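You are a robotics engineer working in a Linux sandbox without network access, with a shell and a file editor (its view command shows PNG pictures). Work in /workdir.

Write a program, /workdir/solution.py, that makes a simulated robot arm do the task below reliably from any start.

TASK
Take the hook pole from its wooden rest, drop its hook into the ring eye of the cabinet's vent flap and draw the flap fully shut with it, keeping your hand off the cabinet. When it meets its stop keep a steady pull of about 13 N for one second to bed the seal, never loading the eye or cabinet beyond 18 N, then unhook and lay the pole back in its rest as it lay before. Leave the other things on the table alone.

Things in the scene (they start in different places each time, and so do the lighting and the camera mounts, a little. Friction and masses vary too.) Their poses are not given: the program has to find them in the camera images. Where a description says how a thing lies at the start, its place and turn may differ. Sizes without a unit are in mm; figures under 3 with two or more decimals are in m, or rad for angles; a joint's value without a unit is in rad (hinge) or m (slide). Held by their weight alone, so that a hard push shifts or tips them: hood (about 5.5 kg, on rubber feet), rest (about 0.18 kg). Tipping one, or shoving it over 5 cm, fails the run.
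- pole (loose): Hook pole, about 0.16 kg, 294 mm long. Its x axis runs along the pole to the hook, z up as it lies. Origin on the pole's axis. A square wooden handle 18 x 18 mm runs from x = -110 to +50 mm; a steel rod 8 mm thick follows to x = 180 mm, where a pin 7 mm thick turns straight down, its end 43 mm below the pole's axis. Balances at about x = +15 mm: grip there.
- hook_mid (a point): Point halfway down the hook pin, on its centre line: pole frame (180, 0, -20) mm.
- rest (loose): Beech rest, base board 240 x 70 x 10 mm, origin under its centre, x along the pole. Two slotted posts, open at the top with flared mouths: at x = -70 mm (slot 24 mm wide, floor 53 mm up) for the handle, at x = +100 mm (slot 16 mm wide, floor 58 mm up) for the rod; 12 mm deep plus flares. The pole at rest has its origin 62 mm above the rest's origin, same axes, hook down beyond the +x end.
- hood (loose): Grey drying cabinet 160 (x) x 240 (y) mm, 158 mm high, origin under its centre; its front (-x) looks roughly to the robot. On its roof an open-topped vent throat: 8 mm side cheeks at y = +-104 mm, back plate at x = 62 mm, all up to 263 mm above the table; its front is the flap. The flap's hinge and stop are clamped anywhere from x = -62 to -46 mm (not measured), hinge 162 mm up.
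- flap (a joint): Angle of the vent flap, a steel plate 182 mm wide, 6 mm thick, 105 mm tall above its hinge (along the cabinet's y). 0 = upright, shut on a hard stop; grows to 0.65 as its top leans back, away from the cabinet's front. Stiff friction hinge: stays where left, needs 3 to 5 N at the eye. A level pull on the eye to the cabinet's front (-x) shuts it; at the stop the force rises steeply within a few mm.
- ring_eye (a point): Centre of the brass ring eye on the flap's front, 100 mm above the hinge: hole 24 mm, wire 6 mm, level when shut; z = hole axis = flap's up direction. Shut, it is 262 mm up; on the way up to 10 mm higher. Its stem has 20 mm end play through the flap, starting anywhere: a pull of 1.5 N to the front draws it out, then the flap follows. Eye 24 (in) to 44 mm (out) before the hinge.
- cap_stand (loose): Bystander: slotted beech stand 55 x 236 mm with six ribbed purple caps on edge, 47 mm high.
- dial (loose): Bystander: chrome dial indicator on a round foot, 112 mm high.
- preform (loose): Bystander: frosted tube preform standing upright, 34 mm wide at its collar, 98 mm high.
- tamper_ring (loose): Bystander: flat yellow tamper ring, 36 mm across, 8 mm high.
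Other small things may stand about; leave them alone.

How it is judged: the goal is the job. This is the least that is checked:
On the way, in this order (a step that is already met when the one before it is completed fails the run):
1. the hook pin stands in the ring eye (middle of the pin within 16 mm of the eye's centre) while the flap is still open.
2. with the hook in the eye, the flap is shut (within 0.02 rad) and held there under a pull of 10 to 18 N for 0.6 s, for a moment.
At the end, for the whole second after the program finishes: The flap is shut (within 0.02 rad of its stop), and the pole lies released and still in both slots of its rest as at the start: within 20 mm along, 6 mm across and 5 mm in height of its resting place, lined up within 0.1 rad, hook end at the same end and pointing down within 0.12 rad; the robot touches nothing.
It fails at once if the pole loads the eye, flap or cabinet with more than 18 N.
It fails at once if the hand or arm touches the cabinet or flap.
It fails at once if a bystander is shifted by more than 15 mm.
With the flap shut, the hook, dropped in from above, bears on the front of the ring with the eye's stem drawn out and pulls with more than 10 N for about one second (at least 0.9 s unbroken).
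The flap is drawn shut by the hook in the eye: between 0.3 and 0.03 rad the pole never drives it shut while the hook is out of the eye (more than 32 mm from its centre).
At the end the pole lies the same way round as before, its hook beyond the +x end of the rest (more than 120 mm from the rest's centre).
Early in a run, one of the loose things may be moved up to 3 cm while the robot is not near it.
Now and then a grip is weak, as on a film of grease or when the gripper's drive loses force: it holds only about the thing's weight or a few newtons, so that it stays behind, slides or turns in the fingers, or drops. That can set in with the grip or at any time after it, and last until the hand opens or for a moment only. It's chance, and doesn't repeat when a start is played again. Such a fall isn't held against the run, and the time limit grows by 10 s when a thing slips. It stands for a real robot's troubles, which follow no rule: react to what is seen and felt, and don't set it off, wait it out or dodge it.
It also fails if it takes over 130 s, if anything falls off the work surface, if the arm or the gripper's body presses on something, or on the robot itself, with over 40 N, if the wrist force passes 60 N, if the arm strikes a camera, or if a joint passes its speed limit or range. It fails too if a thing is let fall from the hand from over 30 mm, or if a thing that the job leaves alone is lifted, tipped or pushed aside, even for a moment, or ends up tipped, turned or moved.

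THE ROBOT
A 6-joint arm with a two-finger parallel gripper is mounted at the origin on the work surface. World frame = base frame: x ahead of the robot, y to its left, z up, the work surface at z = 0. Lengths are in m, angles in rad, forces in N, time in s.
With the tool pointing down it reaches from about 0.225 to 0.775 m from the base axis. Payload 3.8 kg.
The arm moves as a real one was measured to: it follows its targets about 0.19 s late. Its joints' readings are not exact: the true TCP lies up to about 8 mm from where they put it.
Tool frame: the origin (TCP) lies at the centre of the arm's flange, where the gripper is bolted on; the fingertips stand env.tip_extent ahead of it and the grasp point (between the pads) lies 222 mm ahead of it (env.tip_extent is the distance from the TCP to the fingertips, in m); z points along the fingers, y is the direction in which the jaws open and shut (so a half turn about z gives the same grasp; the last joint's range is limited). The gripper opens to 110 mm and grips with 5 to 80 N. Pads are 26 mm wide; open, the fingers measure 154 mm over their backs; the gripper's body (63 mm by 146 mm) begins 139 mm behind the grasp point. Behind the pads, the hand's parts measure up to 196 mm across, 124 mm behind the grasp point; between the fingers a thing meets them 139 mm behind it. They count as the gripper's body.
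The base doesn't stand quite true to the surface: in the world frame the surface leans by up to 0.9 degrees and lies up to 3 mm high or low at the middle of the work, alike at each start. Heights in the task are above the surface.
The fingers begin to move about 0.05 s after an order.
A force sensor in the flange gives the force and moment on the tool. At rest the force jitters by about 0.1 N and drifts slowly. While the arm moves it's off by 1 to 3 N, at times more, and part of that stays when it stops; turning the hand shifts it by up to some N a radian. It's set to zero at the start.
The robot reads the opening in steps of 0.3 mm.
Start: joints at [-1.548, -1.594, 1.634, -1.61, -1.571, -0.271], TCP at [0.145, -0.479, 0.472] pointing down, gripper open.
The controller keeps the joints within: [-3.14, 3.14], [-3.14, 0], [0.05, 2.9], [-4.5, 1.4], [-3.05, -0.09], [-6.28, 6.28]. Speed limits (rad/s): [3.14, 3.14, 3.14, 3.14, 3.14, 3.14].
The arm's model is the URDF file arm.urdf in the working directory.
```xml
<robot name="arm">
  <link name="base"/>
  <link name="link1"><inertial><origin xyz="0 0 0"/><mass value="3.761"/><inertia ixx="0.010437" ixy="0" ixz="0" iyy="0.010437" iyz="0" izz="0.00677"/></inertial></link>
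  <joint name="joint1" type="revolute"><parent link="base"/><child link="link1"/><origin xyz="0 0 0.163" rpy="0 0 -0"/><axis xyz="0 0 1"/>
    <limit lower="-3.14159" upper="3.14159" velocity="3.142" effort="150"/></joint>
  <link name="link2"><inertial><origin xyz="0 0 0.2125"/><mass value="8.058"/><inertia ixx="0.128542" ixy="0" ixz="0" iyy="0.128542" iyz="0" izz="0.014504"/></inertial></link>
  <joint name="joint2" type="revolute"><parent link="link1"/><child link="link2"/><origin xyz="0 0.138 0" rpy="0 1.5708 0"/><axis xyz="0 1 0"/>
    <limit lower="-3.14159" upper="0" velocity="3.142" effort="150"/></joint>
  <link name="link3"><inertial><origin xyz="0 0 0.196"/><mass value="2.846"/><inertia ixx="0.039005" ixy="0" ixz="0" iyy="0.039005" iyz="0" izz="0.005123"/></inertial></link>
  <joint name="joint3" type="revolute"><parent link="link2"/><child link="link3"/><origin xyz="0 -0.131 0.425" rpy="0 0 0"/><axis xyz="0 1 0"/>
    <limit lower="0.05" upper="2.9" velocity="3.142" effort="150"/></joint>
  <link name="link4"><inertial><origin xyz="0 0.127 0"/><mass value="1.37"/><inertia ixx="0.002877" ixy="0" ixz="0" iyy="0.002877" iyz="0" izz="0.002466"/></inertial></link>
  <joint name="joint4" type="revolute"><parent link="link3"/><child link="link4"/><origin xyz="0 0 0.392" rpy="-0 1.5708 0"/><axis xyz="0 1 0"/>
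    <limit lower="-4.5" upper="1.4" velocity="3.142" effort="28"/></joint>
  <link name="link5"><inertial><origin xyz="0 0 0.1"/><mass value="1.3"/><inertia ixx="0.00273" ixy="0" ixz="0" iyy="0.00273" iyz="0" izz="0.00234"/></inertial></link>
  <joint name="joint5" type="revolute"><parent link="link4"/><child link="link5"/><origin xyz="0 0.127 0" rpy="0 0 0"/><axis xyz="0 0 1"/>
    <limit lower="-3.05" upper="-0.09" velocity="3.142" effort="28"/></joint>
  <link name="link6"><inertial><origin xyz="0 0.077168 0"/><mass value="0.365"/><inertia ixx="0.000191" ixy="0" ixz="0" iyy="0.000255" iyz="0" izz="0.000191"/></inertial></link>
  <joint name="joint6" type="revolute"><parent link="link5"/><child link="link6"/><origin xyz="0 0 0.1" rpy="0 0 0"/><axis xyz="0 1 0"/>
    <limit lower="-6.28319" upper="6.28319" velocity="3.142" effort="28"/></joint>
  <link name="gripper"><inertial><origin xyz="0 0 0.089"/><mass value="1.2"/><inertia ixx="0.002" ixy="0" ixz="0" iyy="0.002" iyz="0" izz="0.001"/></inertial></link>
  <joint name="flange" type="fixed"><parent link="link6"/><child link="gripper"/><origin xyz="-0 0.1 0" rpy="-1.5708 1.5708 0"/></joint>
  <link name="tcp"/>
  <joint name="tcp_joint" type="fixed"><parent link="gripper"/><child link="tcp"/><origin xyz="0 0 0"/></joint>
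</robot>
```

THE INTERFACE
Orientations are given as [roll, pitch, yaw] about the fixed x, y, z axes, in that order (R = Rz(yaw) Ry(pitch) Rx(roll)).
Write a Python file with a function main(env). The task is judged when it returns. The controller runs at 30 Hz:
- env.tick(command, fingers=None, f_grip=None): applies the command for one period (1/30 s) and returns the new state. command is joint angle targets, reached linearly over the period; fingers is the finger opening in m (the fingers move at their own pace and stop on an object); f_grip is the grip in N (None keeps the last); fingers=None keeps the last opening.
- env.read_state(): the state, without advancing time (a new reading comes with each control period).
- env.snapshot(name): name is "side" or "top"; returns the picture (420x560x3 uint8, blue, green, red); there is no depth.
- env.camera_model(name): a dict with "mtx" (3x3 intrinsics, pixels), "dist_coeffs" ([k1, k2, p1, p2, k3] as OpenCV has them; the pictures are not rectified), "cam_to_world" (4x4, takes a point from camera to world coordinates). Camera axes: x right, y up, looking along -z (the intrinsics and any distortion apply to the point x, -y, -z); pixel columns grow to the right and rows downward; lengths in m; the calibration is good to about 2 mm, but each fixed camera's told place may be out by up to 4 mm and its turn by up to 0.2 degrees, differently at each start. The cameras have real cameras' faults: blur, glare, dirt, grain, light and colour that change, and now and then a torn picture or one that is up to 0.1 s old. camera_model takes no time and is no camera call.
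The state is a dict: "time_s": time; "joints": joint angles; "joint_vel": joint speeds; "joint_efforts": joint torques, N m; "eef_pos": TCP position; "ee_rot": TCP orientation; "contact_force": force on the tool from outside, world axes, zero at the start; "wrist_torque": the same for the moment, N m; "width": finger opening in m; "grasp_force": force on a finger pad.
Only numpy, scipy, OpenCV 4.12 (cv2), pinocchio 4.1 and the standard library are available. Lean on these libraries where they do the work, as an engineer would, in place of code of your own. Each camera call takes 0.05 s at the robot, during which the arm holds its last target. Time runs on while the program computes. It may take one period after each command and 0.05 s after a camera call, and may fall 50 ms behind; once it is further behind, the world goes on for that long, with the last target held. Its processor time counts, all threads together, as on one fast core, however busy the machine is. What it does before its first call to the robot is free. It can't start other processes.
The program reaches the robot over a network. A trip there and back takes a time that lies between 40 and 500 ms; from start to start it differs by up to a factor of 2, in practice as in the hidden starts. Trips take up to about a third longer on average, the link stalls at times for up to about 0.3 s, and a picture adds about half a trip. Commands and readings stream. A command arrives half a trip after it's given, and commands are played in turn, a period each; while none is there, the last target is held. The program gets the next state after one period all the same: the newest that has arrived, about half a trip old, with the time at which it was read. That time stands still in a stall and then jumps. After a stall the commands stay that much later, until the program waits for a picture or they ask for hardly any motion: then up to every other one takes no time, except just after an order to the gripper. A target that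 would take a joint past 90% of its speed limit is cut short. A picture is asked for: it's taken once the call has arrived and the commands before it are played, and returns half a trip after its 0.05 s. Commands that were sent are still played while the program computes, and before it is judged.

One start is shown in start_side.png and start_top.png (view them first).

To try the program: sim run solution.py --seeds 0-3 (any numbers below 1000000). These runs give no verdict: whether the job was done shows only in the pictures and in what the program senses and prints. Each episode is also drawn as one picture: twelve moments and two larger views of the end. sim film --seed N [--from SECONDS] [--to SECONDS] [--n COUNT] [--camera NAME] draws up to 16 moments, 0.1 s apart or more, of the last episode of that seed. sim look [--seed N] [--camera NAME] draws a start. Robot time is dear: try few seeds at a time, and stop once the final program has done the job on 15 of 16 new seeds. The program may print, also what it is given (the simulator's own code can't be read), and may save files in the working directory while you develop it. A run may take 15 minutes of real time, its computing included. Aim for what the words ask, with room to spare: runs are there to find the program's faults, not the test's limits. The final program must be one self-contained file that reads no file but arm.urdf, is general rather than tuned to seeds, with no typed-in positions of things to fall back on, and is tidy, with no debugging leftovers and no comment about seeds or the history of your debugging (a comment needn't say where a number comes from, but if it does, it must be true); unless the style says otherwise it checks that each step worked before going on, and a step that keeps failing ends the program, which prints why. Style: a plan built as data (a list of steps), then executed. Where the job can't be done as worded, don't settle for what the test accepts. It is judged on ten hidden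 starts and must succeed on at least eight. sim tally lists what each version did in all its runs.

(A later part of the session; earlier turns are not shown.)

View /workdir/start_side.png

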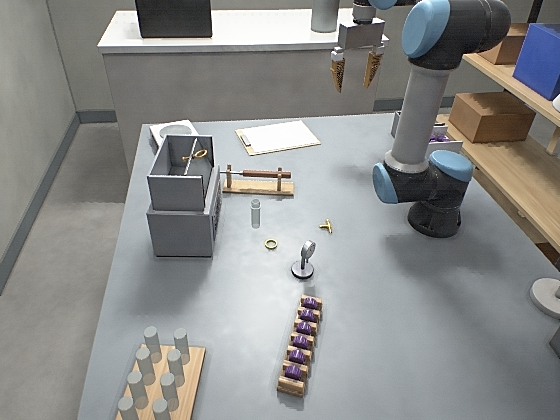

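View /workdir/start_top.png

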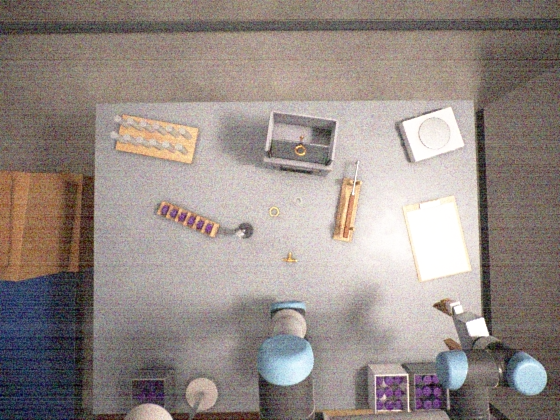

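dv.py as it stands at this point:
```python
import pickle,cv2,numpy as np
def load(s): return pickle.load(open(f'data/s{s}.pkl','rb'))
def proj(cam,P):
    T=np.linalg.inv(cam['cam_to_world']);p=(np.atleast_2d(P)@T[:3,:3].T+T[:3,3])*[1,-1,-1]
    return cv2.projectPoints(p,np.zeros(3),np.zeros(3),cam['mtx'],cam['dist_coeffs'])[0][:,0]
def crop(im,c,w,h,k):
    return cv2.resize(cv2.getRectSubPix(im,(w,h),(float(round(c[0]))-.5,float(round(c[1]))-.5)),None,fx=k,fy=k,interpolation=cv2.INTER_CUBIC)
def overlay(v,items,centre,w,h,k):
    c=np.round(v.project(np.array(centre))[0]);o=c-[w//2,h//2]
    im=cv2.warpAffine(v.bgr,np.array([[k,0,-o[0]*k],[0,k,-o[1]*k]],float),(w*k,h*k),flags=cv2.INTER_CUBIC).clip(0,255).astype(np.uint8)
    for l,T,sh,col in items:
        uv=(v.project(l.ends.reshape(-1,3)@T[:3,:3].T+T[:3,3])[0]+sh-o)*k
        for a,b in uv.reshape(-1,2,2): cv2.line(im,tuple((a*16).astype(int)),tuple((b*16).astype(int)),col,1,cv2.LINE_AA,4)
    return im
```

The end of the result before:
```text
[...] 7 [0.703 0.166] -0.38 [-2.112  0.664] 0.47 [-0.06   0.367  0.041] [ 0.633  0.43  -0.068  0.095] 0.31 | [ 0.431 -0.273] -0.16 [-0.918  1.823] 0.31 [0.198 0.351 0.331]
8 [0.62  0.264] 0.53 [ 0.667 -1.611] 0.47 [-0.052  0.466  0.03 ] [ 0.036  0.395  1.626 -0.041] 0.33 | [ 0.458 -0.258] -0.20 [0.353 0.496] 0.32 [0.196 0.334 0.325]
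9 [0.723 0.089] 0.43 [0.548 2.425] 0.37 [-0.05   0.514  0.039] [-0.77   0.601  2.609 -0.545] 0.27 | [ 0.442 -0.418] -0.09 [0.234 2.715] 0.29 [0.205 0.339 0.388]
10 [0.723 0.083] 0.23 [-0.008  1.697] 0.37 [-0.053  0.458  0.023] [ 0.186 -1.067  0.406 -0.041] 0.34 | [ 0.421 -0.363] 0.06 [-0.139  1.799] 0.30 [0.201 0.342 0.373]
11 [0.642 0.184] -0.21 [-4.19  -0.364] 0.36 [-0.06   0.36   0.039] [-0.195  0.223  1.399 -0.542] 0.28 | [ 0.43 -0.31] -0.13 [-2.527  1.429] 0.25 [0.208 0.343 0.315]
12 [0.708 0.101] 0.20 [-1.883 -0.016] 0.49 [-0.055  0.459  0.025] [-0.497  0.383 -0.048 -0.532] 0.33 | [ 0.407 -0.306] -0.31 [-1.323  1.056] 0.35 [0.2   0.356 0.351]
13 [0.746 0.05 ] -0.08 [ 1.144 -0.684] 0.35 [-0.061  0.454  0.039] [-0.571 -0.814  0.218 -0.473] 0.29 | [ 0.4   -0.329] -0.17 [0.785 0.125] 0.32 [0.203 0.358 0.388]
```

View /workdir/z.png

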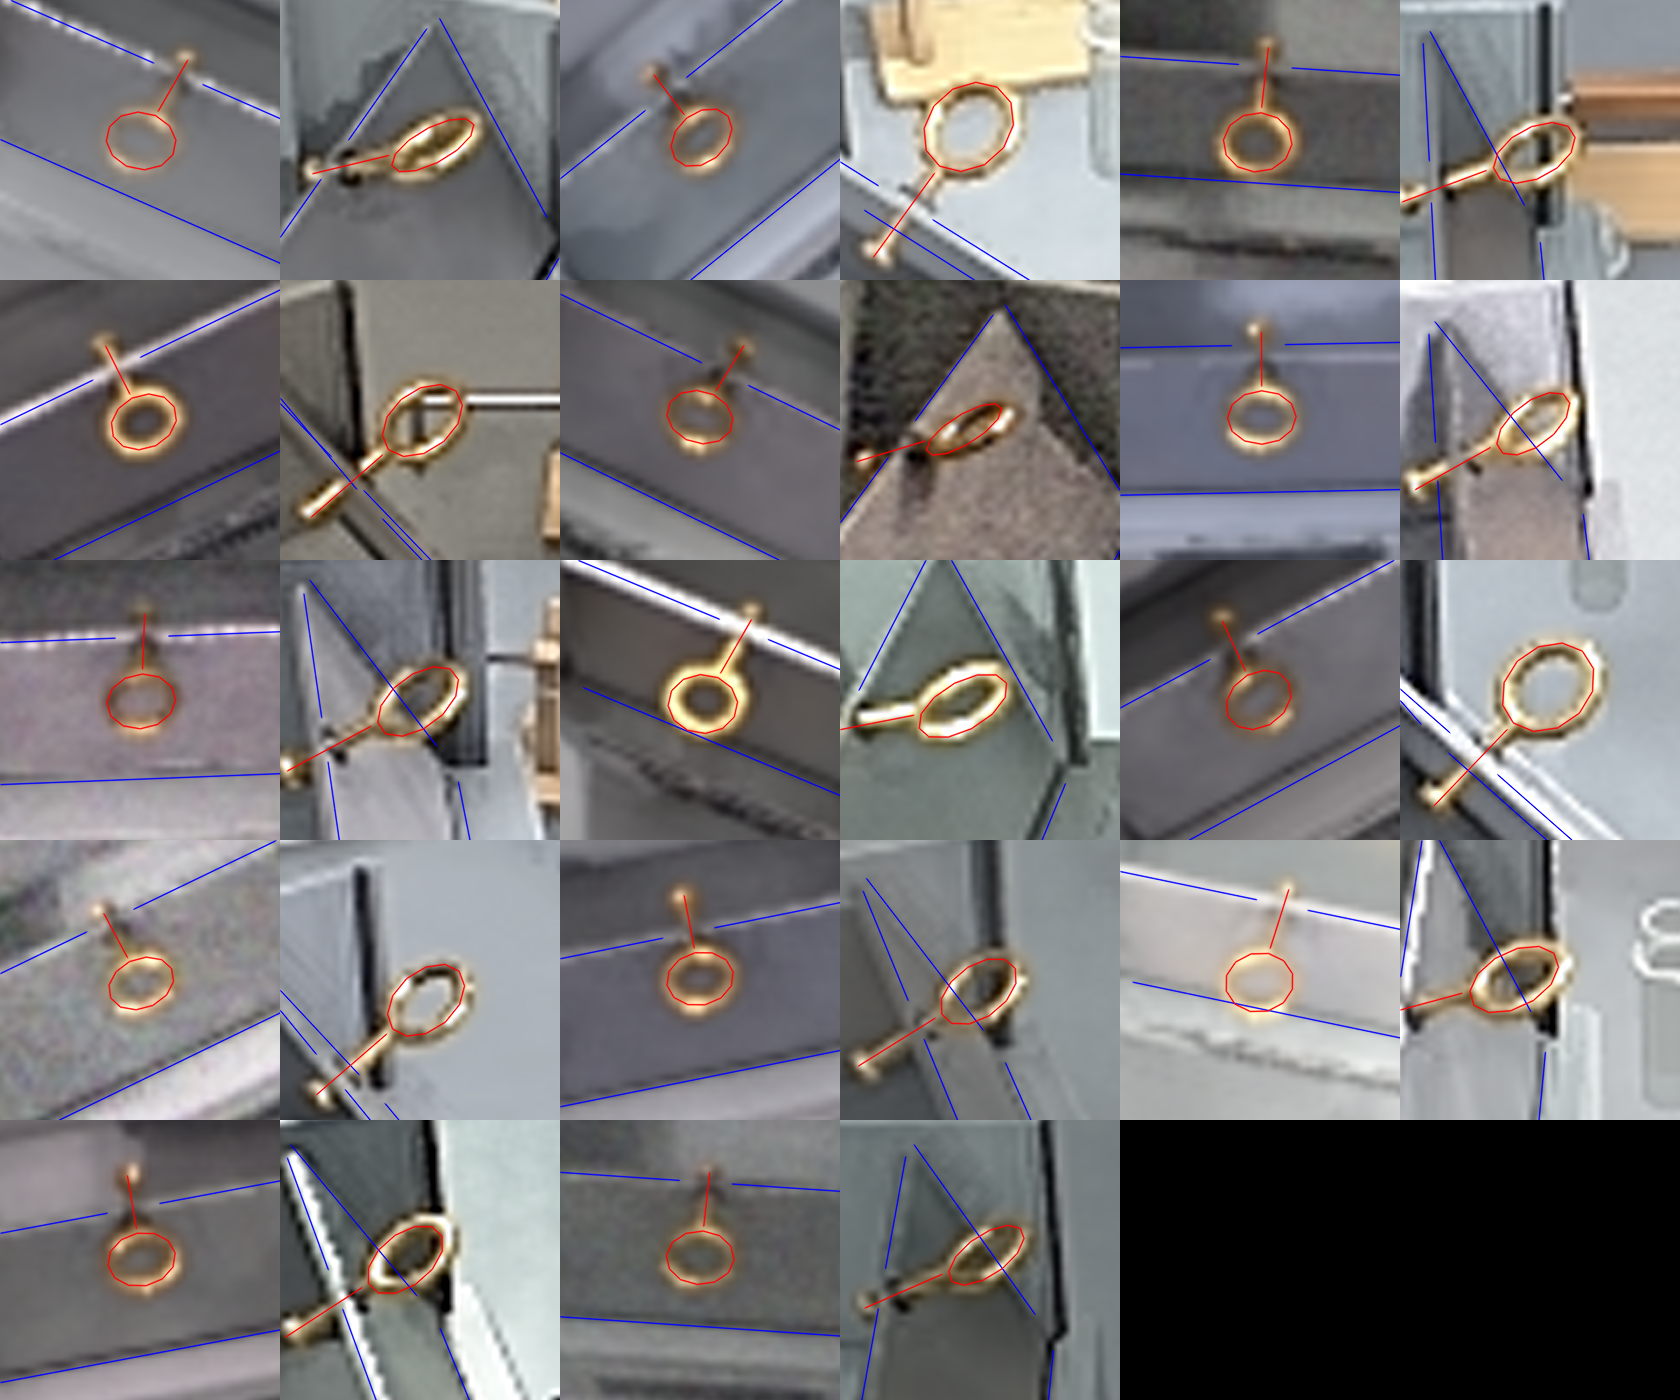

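```bash
cd /workdir; cat > arm.py <<'E'

# ---------------------------------------------------------------- the arm
import pinocchio as pin
from scipy.spatial.transform import Slerp
DT = 1 / 30
LEAN = 0.5
GRIP_AT = pose((0.015, 0, 0))
TCP_IN_HAND = pose(pitch=-LEAN) @ pose((0, 0, 0.222), roll=np.pi, yaw=np.pi)

class Arm:
    def __init__(self, env):
        self.env = env
        self.model = pin.buildModelFromUrdf("arm.urdf")
        self.data = self.model.createData()
        self.tcp = self.model.getFrameId("tcp")
        self.state = env.read_state()
        self.q = np.array(self.state["joints"])
        self.goal = self.hand_at(self.q)

    def hand_at(self, q):
        pin.framesForwardKinematics(self.model, self.data, np.asarray(q))
        return self.data.oMf[self.tcp].homogeneous @ np.linalg.inv(TCP_IN_HAND)

    def solve(self, hand):
        target, q = pin.SE3(hand @ TCP_IN_HAND), self.q.copy()
        for _ in range(20):
            J = pin.computeFrameJacobian(self.model, self.data, q, self.tcp)
            pin.framesForwardKinematics(self.model, self.data, q)
            error = pin.log6(self.data.oMf[self.tcp].actInv(target)).vector
            if np.linalg.norm(error) < 1e-6:
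                return q
            q += np.linalg.solve(J.T @ J + 1e-6 * np.eye(6), J.T @ error)
        raise RuntimeError("ik")

    def tick(self, hand=None, **gripper):
        if hand is not None:
            self.q, self.goal = self.solve(hand), hand
        self.state = self.env.tick(self.q, **gripper)

    def hold(self, t, **g):
        for _ in range(round(t / DT)): self.tick(**g)

    def move(self, hand, speed=0.25, **g):
        a = self.goal
        turn = Slerp([0, 1], Rotation.from_matrix([a[:3, :3], hand[:3, :3]]))
        ang = (turn(0).inv() * turn(1)).magnitude()
        n = int(max(np.linalg.norm(hand[:3, 3] - a[:3, 3]) / speed, ang / 0.7) / DT) + 10
        for u in np.arange(1, n + 1) / n:
            s = u * u * (3 - 2 * u)
            T = np.eye(4); T[:3, :3] = turn(s).as_matrix(); T[:3, 3] = a[:3, 3] + s * (hand[:3, 3] - a[:3, 3])
            self.tick(T, **g)

def look(arm, n=2):
    arm.hold(0.5)
    return {c: View(arm.env.camera_model(c), [arm.env.snapshot(c) for _ in range(n)]) for c in CAMERAS}

def main(env):
    arm = Arm(env)
    V = look(arm)
    R, sr, _ = fit_rest(V, rough_rest(V))
    H, sh, p, E, *_ = fit_hood(V, rough_hood(V, sr), sr)
    G = R @ POLE_IN_REST @ GRIP_AT
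    up = lambda z: pose((0, 0, z))
    arm.move(up(0.1) @ G, fingers=0.056)
    look(arm, 1)
    arm.move(G, 0.1)
    look(arm, 1)
    for w in np.arange(0.056, 0.012, -0.0005): arm.tick(fingers=w, f_grip=10)
    arm.hold(1.0, fingers=0, f_grip=60)
    arm.move(up(0.06) @ G, 0.06)
    look(arm)
    arm.move(up(0.27) @ G)
    hook = pose((0.165, 0, -0.02))
    S = E @ pose(pitch=-0.3 * p[1]) @ pose((-0.04, 0, 0.06)) @ np.linalg.inv(hook)
    arm.move(S)
    look(arm)
    for v in (0.003, 0.01, 0.03):
        arm.move(pose(H[:3, 0] * -v * 2) @ arm.goal, v); arm.hold(1.0)
    arm.move(up(0.27) @ G)
    arm.move(up(0.06) @ G)
    look(arm, 1)
    arm.move(G, 0.04)
    arm.hold(1)
    arm.hold(1, fingers=0.056)
    arm.move(up(0.1) @ G)
    look(arm, 1)
E
cat > logwrap.py <<'E'


_main = main
def main(env):
    import pickle, time, builtins
    class W:
        def __init__(s):
            s.L = {'ticks': [], 'snaps': [], 'cam': {c: env.camera_model(c) for c in ('top', 'side')}, 'notes': []}
            s.tip_extent = env.tip_extent
            s.f = None
        def tick(s, q, fingers=None, f_grip=None):
            st = env.tick(q, fingers, f_grip)
            if fingers is not None: s.f = fingers
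            s.L['ticks'].append((np.array(q), s.f, dict(st)))
            return st
        def read_state(s): return env.read_state()
        def camera_model(s, c): return env.camera_model(c)
        def snapshot(s, c):
            im = env.snapshot(c)
            s.L['snaps'].append((c, len(s.L['ticks']), im, dict(env.read_state())))
            return im
    w = W()
    global NOTE
    NOTE = lambda *a: w.L['notes'].append((len(w.L['ticks']), a))
    try:
        _main(w)
    finally:
        name = f'/workdir/data/r_{time.time_ns()}.pkl'
        pickle.dump(w.L, open(name, 'wb')); print('LOG', name)
E
cat > run.sh <<'E'
#!/bin/bash
# run.sh program seeds : runs with the logging wrapper, names the logs by seed
cat $1 logwrap.py > dev.py
sim run dev.py --seeds $2 > last.log 2>&1; cat last.log | grep -v LOG
python3 - <<'P'
import re,os
t=open('last.log').read()
for blk in re.split(r'(?m)^(?=seed \d+:)',t):
    a=re.match(r'seed (\d+)',blk);b=re.search(r'LOG (\S+)',blk)
    if a and b: os.rename(b[1],f'data/r{a[1]}.pkl')
P
E
chmod +x run.sh; cat vis.py arm.py > exp.py; ./run.sh exp.py 6,11 
```

```text
seed 6: ran (43.63 s, 0.92 s of it while the program computed)
  peaks (forces smoothed over 0.04 s; joint_speed as a share of its limit): {'wrist_N': 2.73, 'joint_speed': 0.24}
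  printed:
seed 11: ran (45.7 s, 0.98 s of it while the program computed)
  peaks (forces smoothed over 0.04 s; joint_speed as a share of its limit): {'wrist_N': 2.9, 'joint_speed': 0.39}
  printed:
seed 6 drawn, picture: /workdir/pics/film_16_6.png
seed 11 drawn, picture: /workdir/pics/film_16_11.png
2 run
```

```bash
cd /workdir; python3 -c "import matplotlib" ; cat > pl.py <<'E'
import pickle,sys,cv2,numpy as np
def plot(rows,t,name,W=1800,Hh=170):
    ims=[]
    for lab,Y in rows:
        Y=np.array(Y,float).reshape(len(t),-1);im=np.full((Hh,W,3),255,np.uint8);lo,hi=Y.min(),Y.max()+1e-9
        X=(t-t[0])/(t[-1]-t[0])*(W-70)+65
        for k in range(int(t[0])+1,int(t[-1])+1,1 if t[-1]-t[0]<50 else 2):
            x=int(np.interp(k,t,X));cv2.line(im,(x,0),(x,Hh),(225,225,225));cv2.putText(im,str(k),(x,Hh-2),0,.35,(0,0,0))
        for v in np.linspace(lo,hi,5):
            y=int(Hh-12-(v-lo)/(hi-lo)*(Hh-24));cv2.line(im,(60,y),(W,y),(225,225,225));cv2.putText(im,'%.3g'%v,(0,y+4),0,.4,(0,0,0))
        for j in range(Y.shape[1]):
            cv2.polylines(im,[np.c_[X,Hh-12-(Y[:,j]-lo)/(hi-lo)*(Hh-24)].astype(np.int32)],False,[(0,0,255),(0,160,0),(255,0,0),(0,0,0)][j%4],1,cv2.LINE_AA)
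        cv2.putText(im,lab,(70,14),0,.5,(0,0,0));ims.append(im)
    cv2.imwrite(name,np.vstack(ims))
def states(s,a=0,b=999):
    L=pickle.load(open(f'data/r{s}.pkl','rb'));S=[x[2] for x in L['ticks'] if a<=x[2]['time_s']<=b]
    return L,{k:np.array([x[k] for x in S]) for k in S[0]}
if __name__=='__main__':
    L,S=states(sys.argv[1],*map(float,sys.argv[2:4]))
    plot([('pos',S['eef_pos']-S['eef_pos'][0]),('F',S['contact_force']),('M',S['wrist_torque']),('w',S['width']),('gf',S['grasp_force'])],S['time_s'],sys.argv[4] if len(sys.argv)>4 else 'p.png',Hh=220)
E
python3 pl.py 6 0 99 p.png; python3 pl.py 11 0 99 p2.png
```

View /workdir/pics/film_16_6.png

View /workdir/p.png

View /workdir/p2.png

```text
Traceback (most recent call last):
  File "<string>", line 1, in <module>
    import matplotlib
ModuleNotFoundError: No module named 'matplotlib'
```

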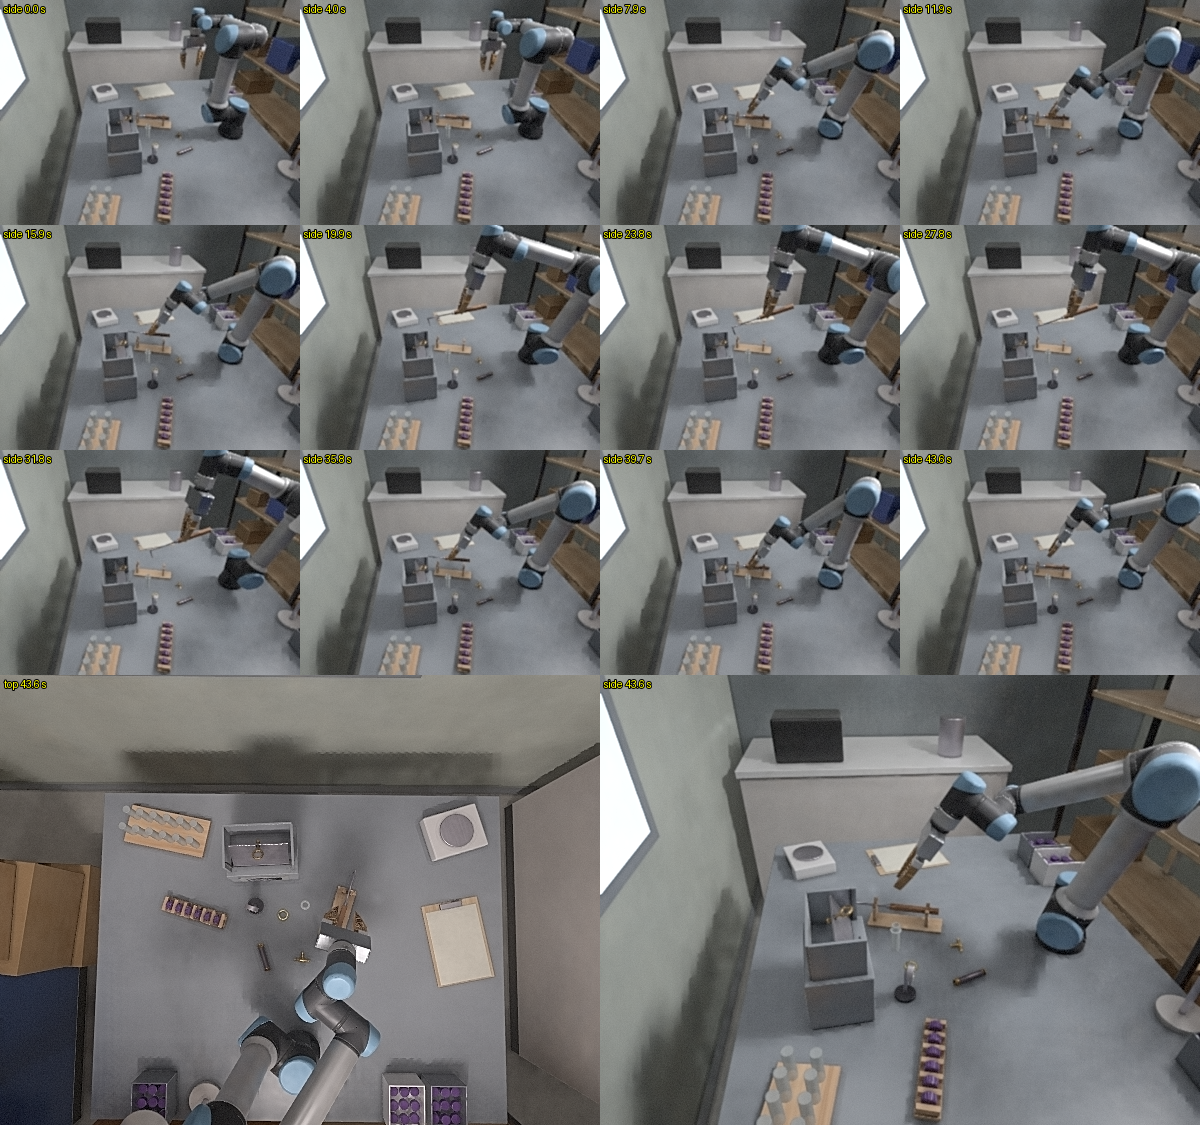

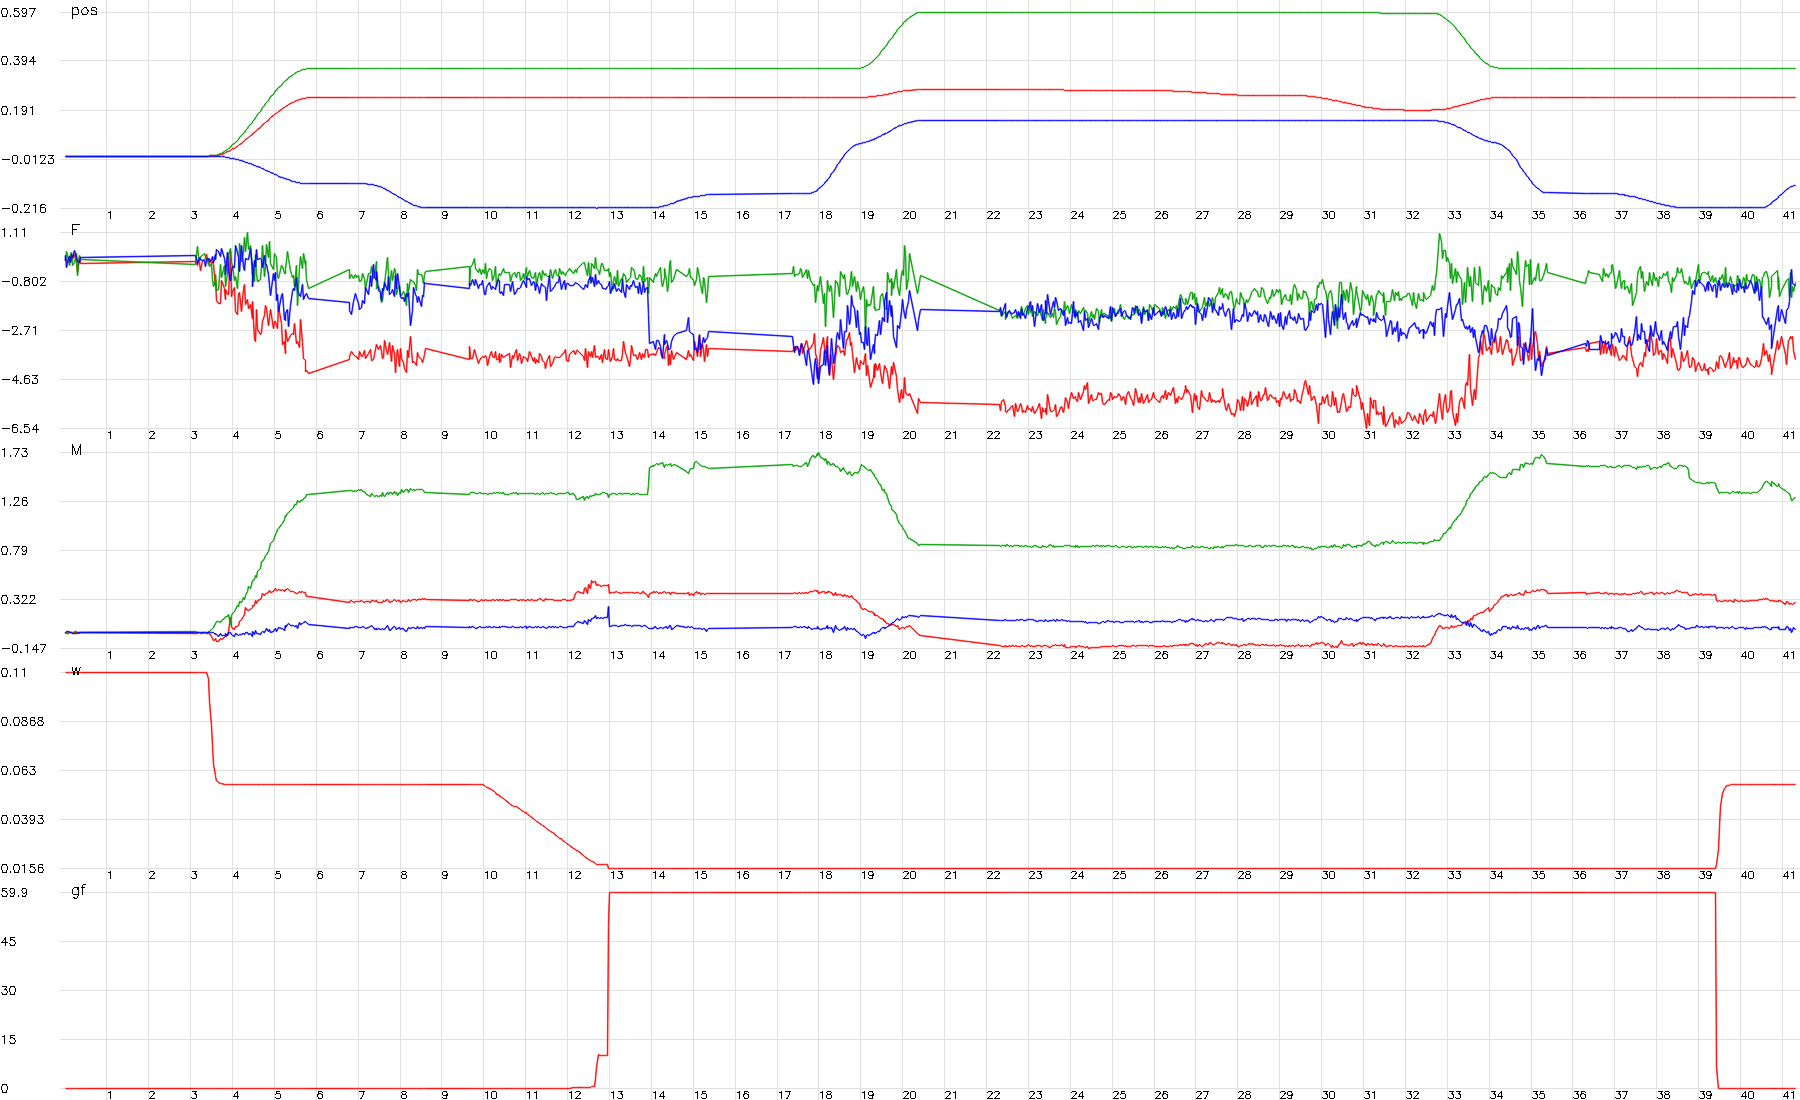

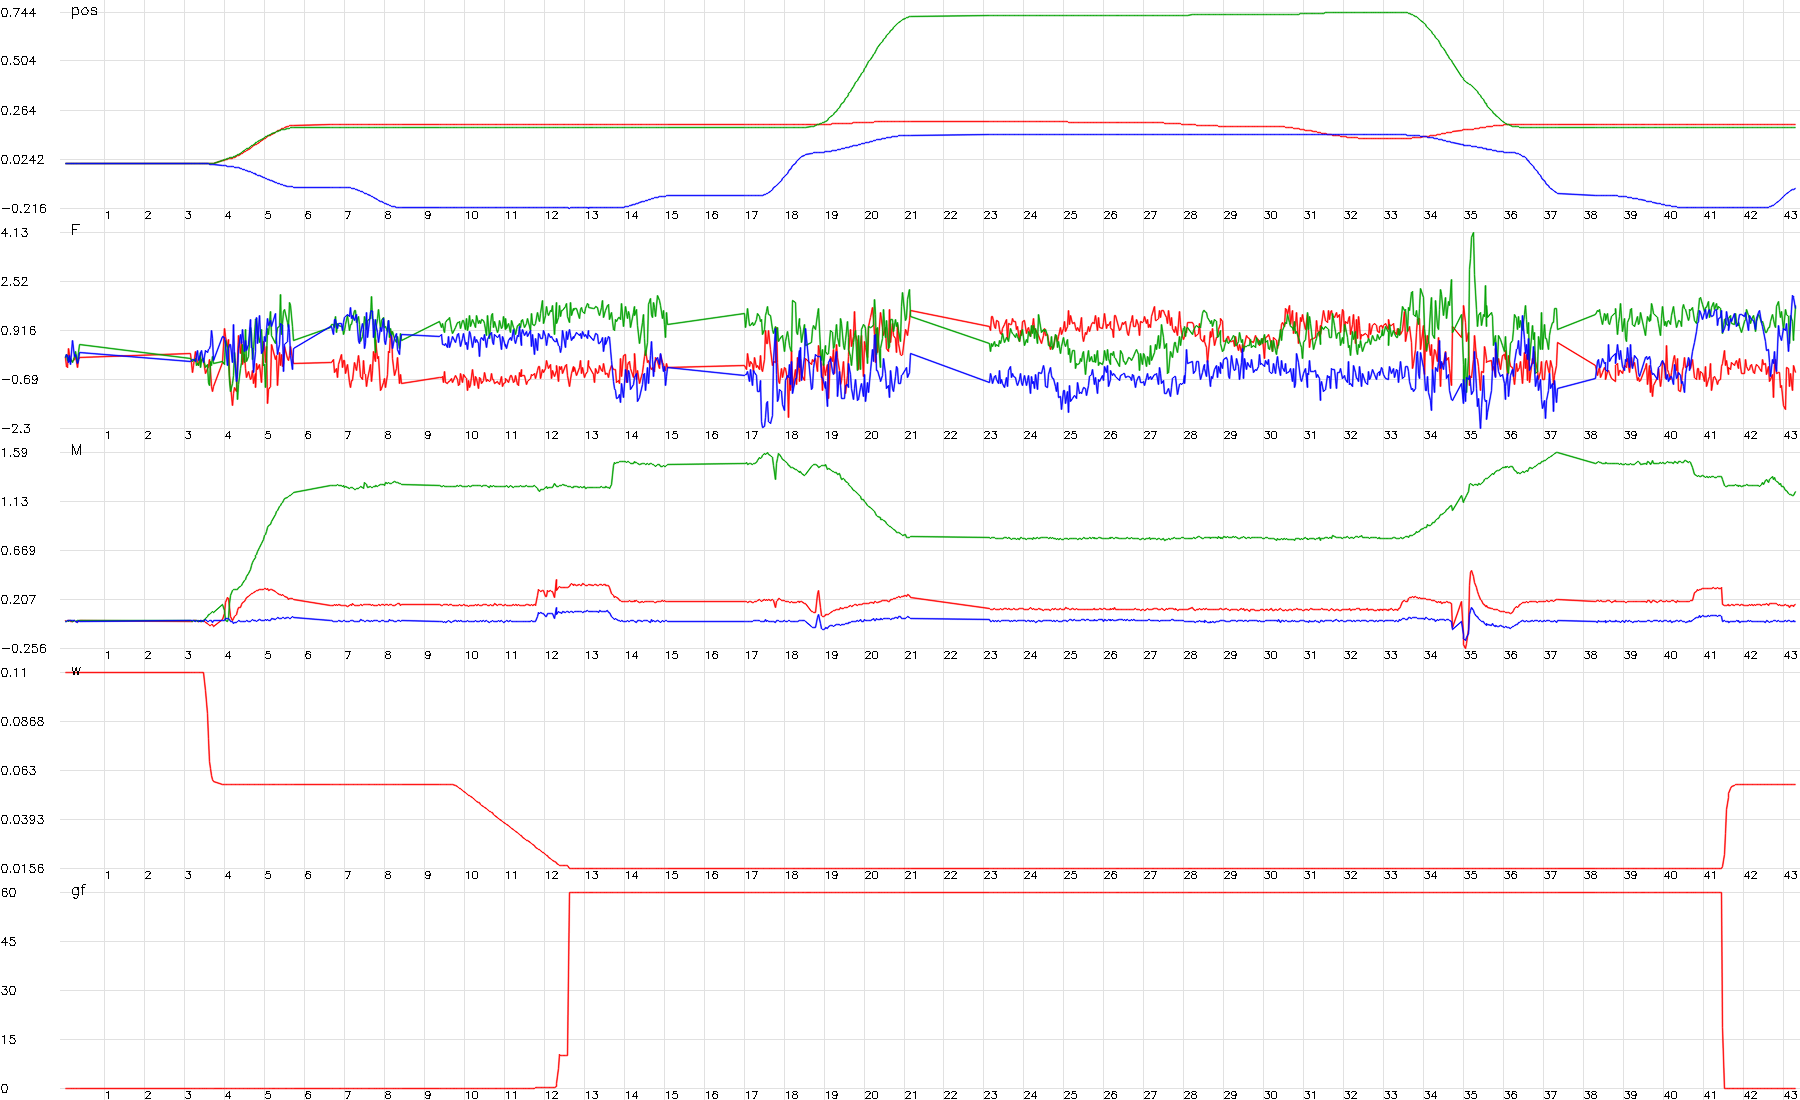

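```bash
cd /workdir; cat >> dv.py <<'E'
def looks(s):
    L=pickle.load(open(f'data/r{s}.pkl','rb'));out={}
    for c,k,im,st in L['snaps']:
        o=out.setdefault(k,{'top':[],'side':[],'k':k});o[c].append(im);o['st']=st
    return L,list(out.values())
E
cat > t2.py <<'E'
from dv import *; from exp import *
np.set_printoptions(precision=3,suppress=True,linewidth=200)
class Env:
    def read_state(s): return {'joints':np.zeros(6)}
A=Arm(Env());rows=[]
for s in (6,11):
    L,K=looks(s)
    for k in (1,3,4):
        V={c:View(L['cam'][c],K[k][c]) for c in CAMERAS}
        T=A.hand_at(K[k]['st']['joints'])@np.linalg.inv(GRIP_AT)
        rows.append(np.vstack([overlay(V[c],[(POLE,T@pose((0,0,0)),0,(255,0,0))] if 0 else [],apply(T,[.05,0,-.03]),150,110,4) for c in CAMERAS]))
    q=np.array([x[0] for x in L['ticks']]);j=np.array([x[2]['joints'] for x in L['ticks']])
    print([np.abs(q[:-d]-j[d:]).mean().round(4) for d in range(8,26)])
    print([ (k['st']['joints']-L['ticks'][k['k']-1][0]).round(5) for k in K])
cv2.imwrite('z.png',np.vstack([np.hstack(rows[:3]),np.hstack(rows[3:])]))
E
python3 t2.py
```

View /workdir/z.png

```text
[np.float64(0.015), np.float64(0.0128), np.float64(0.0106), np.float64(0.0084), np.float64(0.0061), np.float64(0.004), np.float64(0.0022), np.float64(0.0023), np.float64(0.0039), np.float64(0.0058), np.float64(0.0077), np.float64(0.0098), np.float64(0.012), np.float64(0.0143), np.float64(0.0165), np.float64(0.0188), np.float64(0.021), np.float64(0.0233)]
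[array([0., 0., 0., 0., 0., 0.]), array([ 0., -0.,  0.,  0., -0., -0.]), array([-0., -0., -0., -0., -0., -0.]), array([ 0.,  0.,  0.,  0., -0., -0.]), array([-0.,  0.,  0.,  0., -0.,  0.]), array([ 0.,  0.,  0.,  0., -0., -0.]), array([ 0.,  0.,  0., -0., -0., -0.])]
[np.float64(0.0252), np.float64(0.0223), np.float64(0.0194), np.float64(0.0165), np.float64(0.0136), np.float64(0.0108), np.float64(0.0083), np.float64(0.0067), np.float64(0.0059), np.float64(0.0055), np.float64(0.0061), np.float64(0.0076), np.float64(0.0101), np.float64(0.0129), np.float64(0.0159), np.float64(0.0188), np.float64(0.0218), np.float64(0.0247)]
[array([0., 0., 0., 0., 0., 0.]), array([-0., -0., -0.,  0.,  0., -0.]), array([-0., -0.,  0.,  0.,  0., -0.]), array([-0.,  0.,  0.,  0., -0.,  0.]), array([0., 0., 0., 0., 0., 0.]), array([ 0.,  0.,  0.,  0., -0., -0.]), array([ 0., -0.,  0., -0.,  0., -0.])]
```

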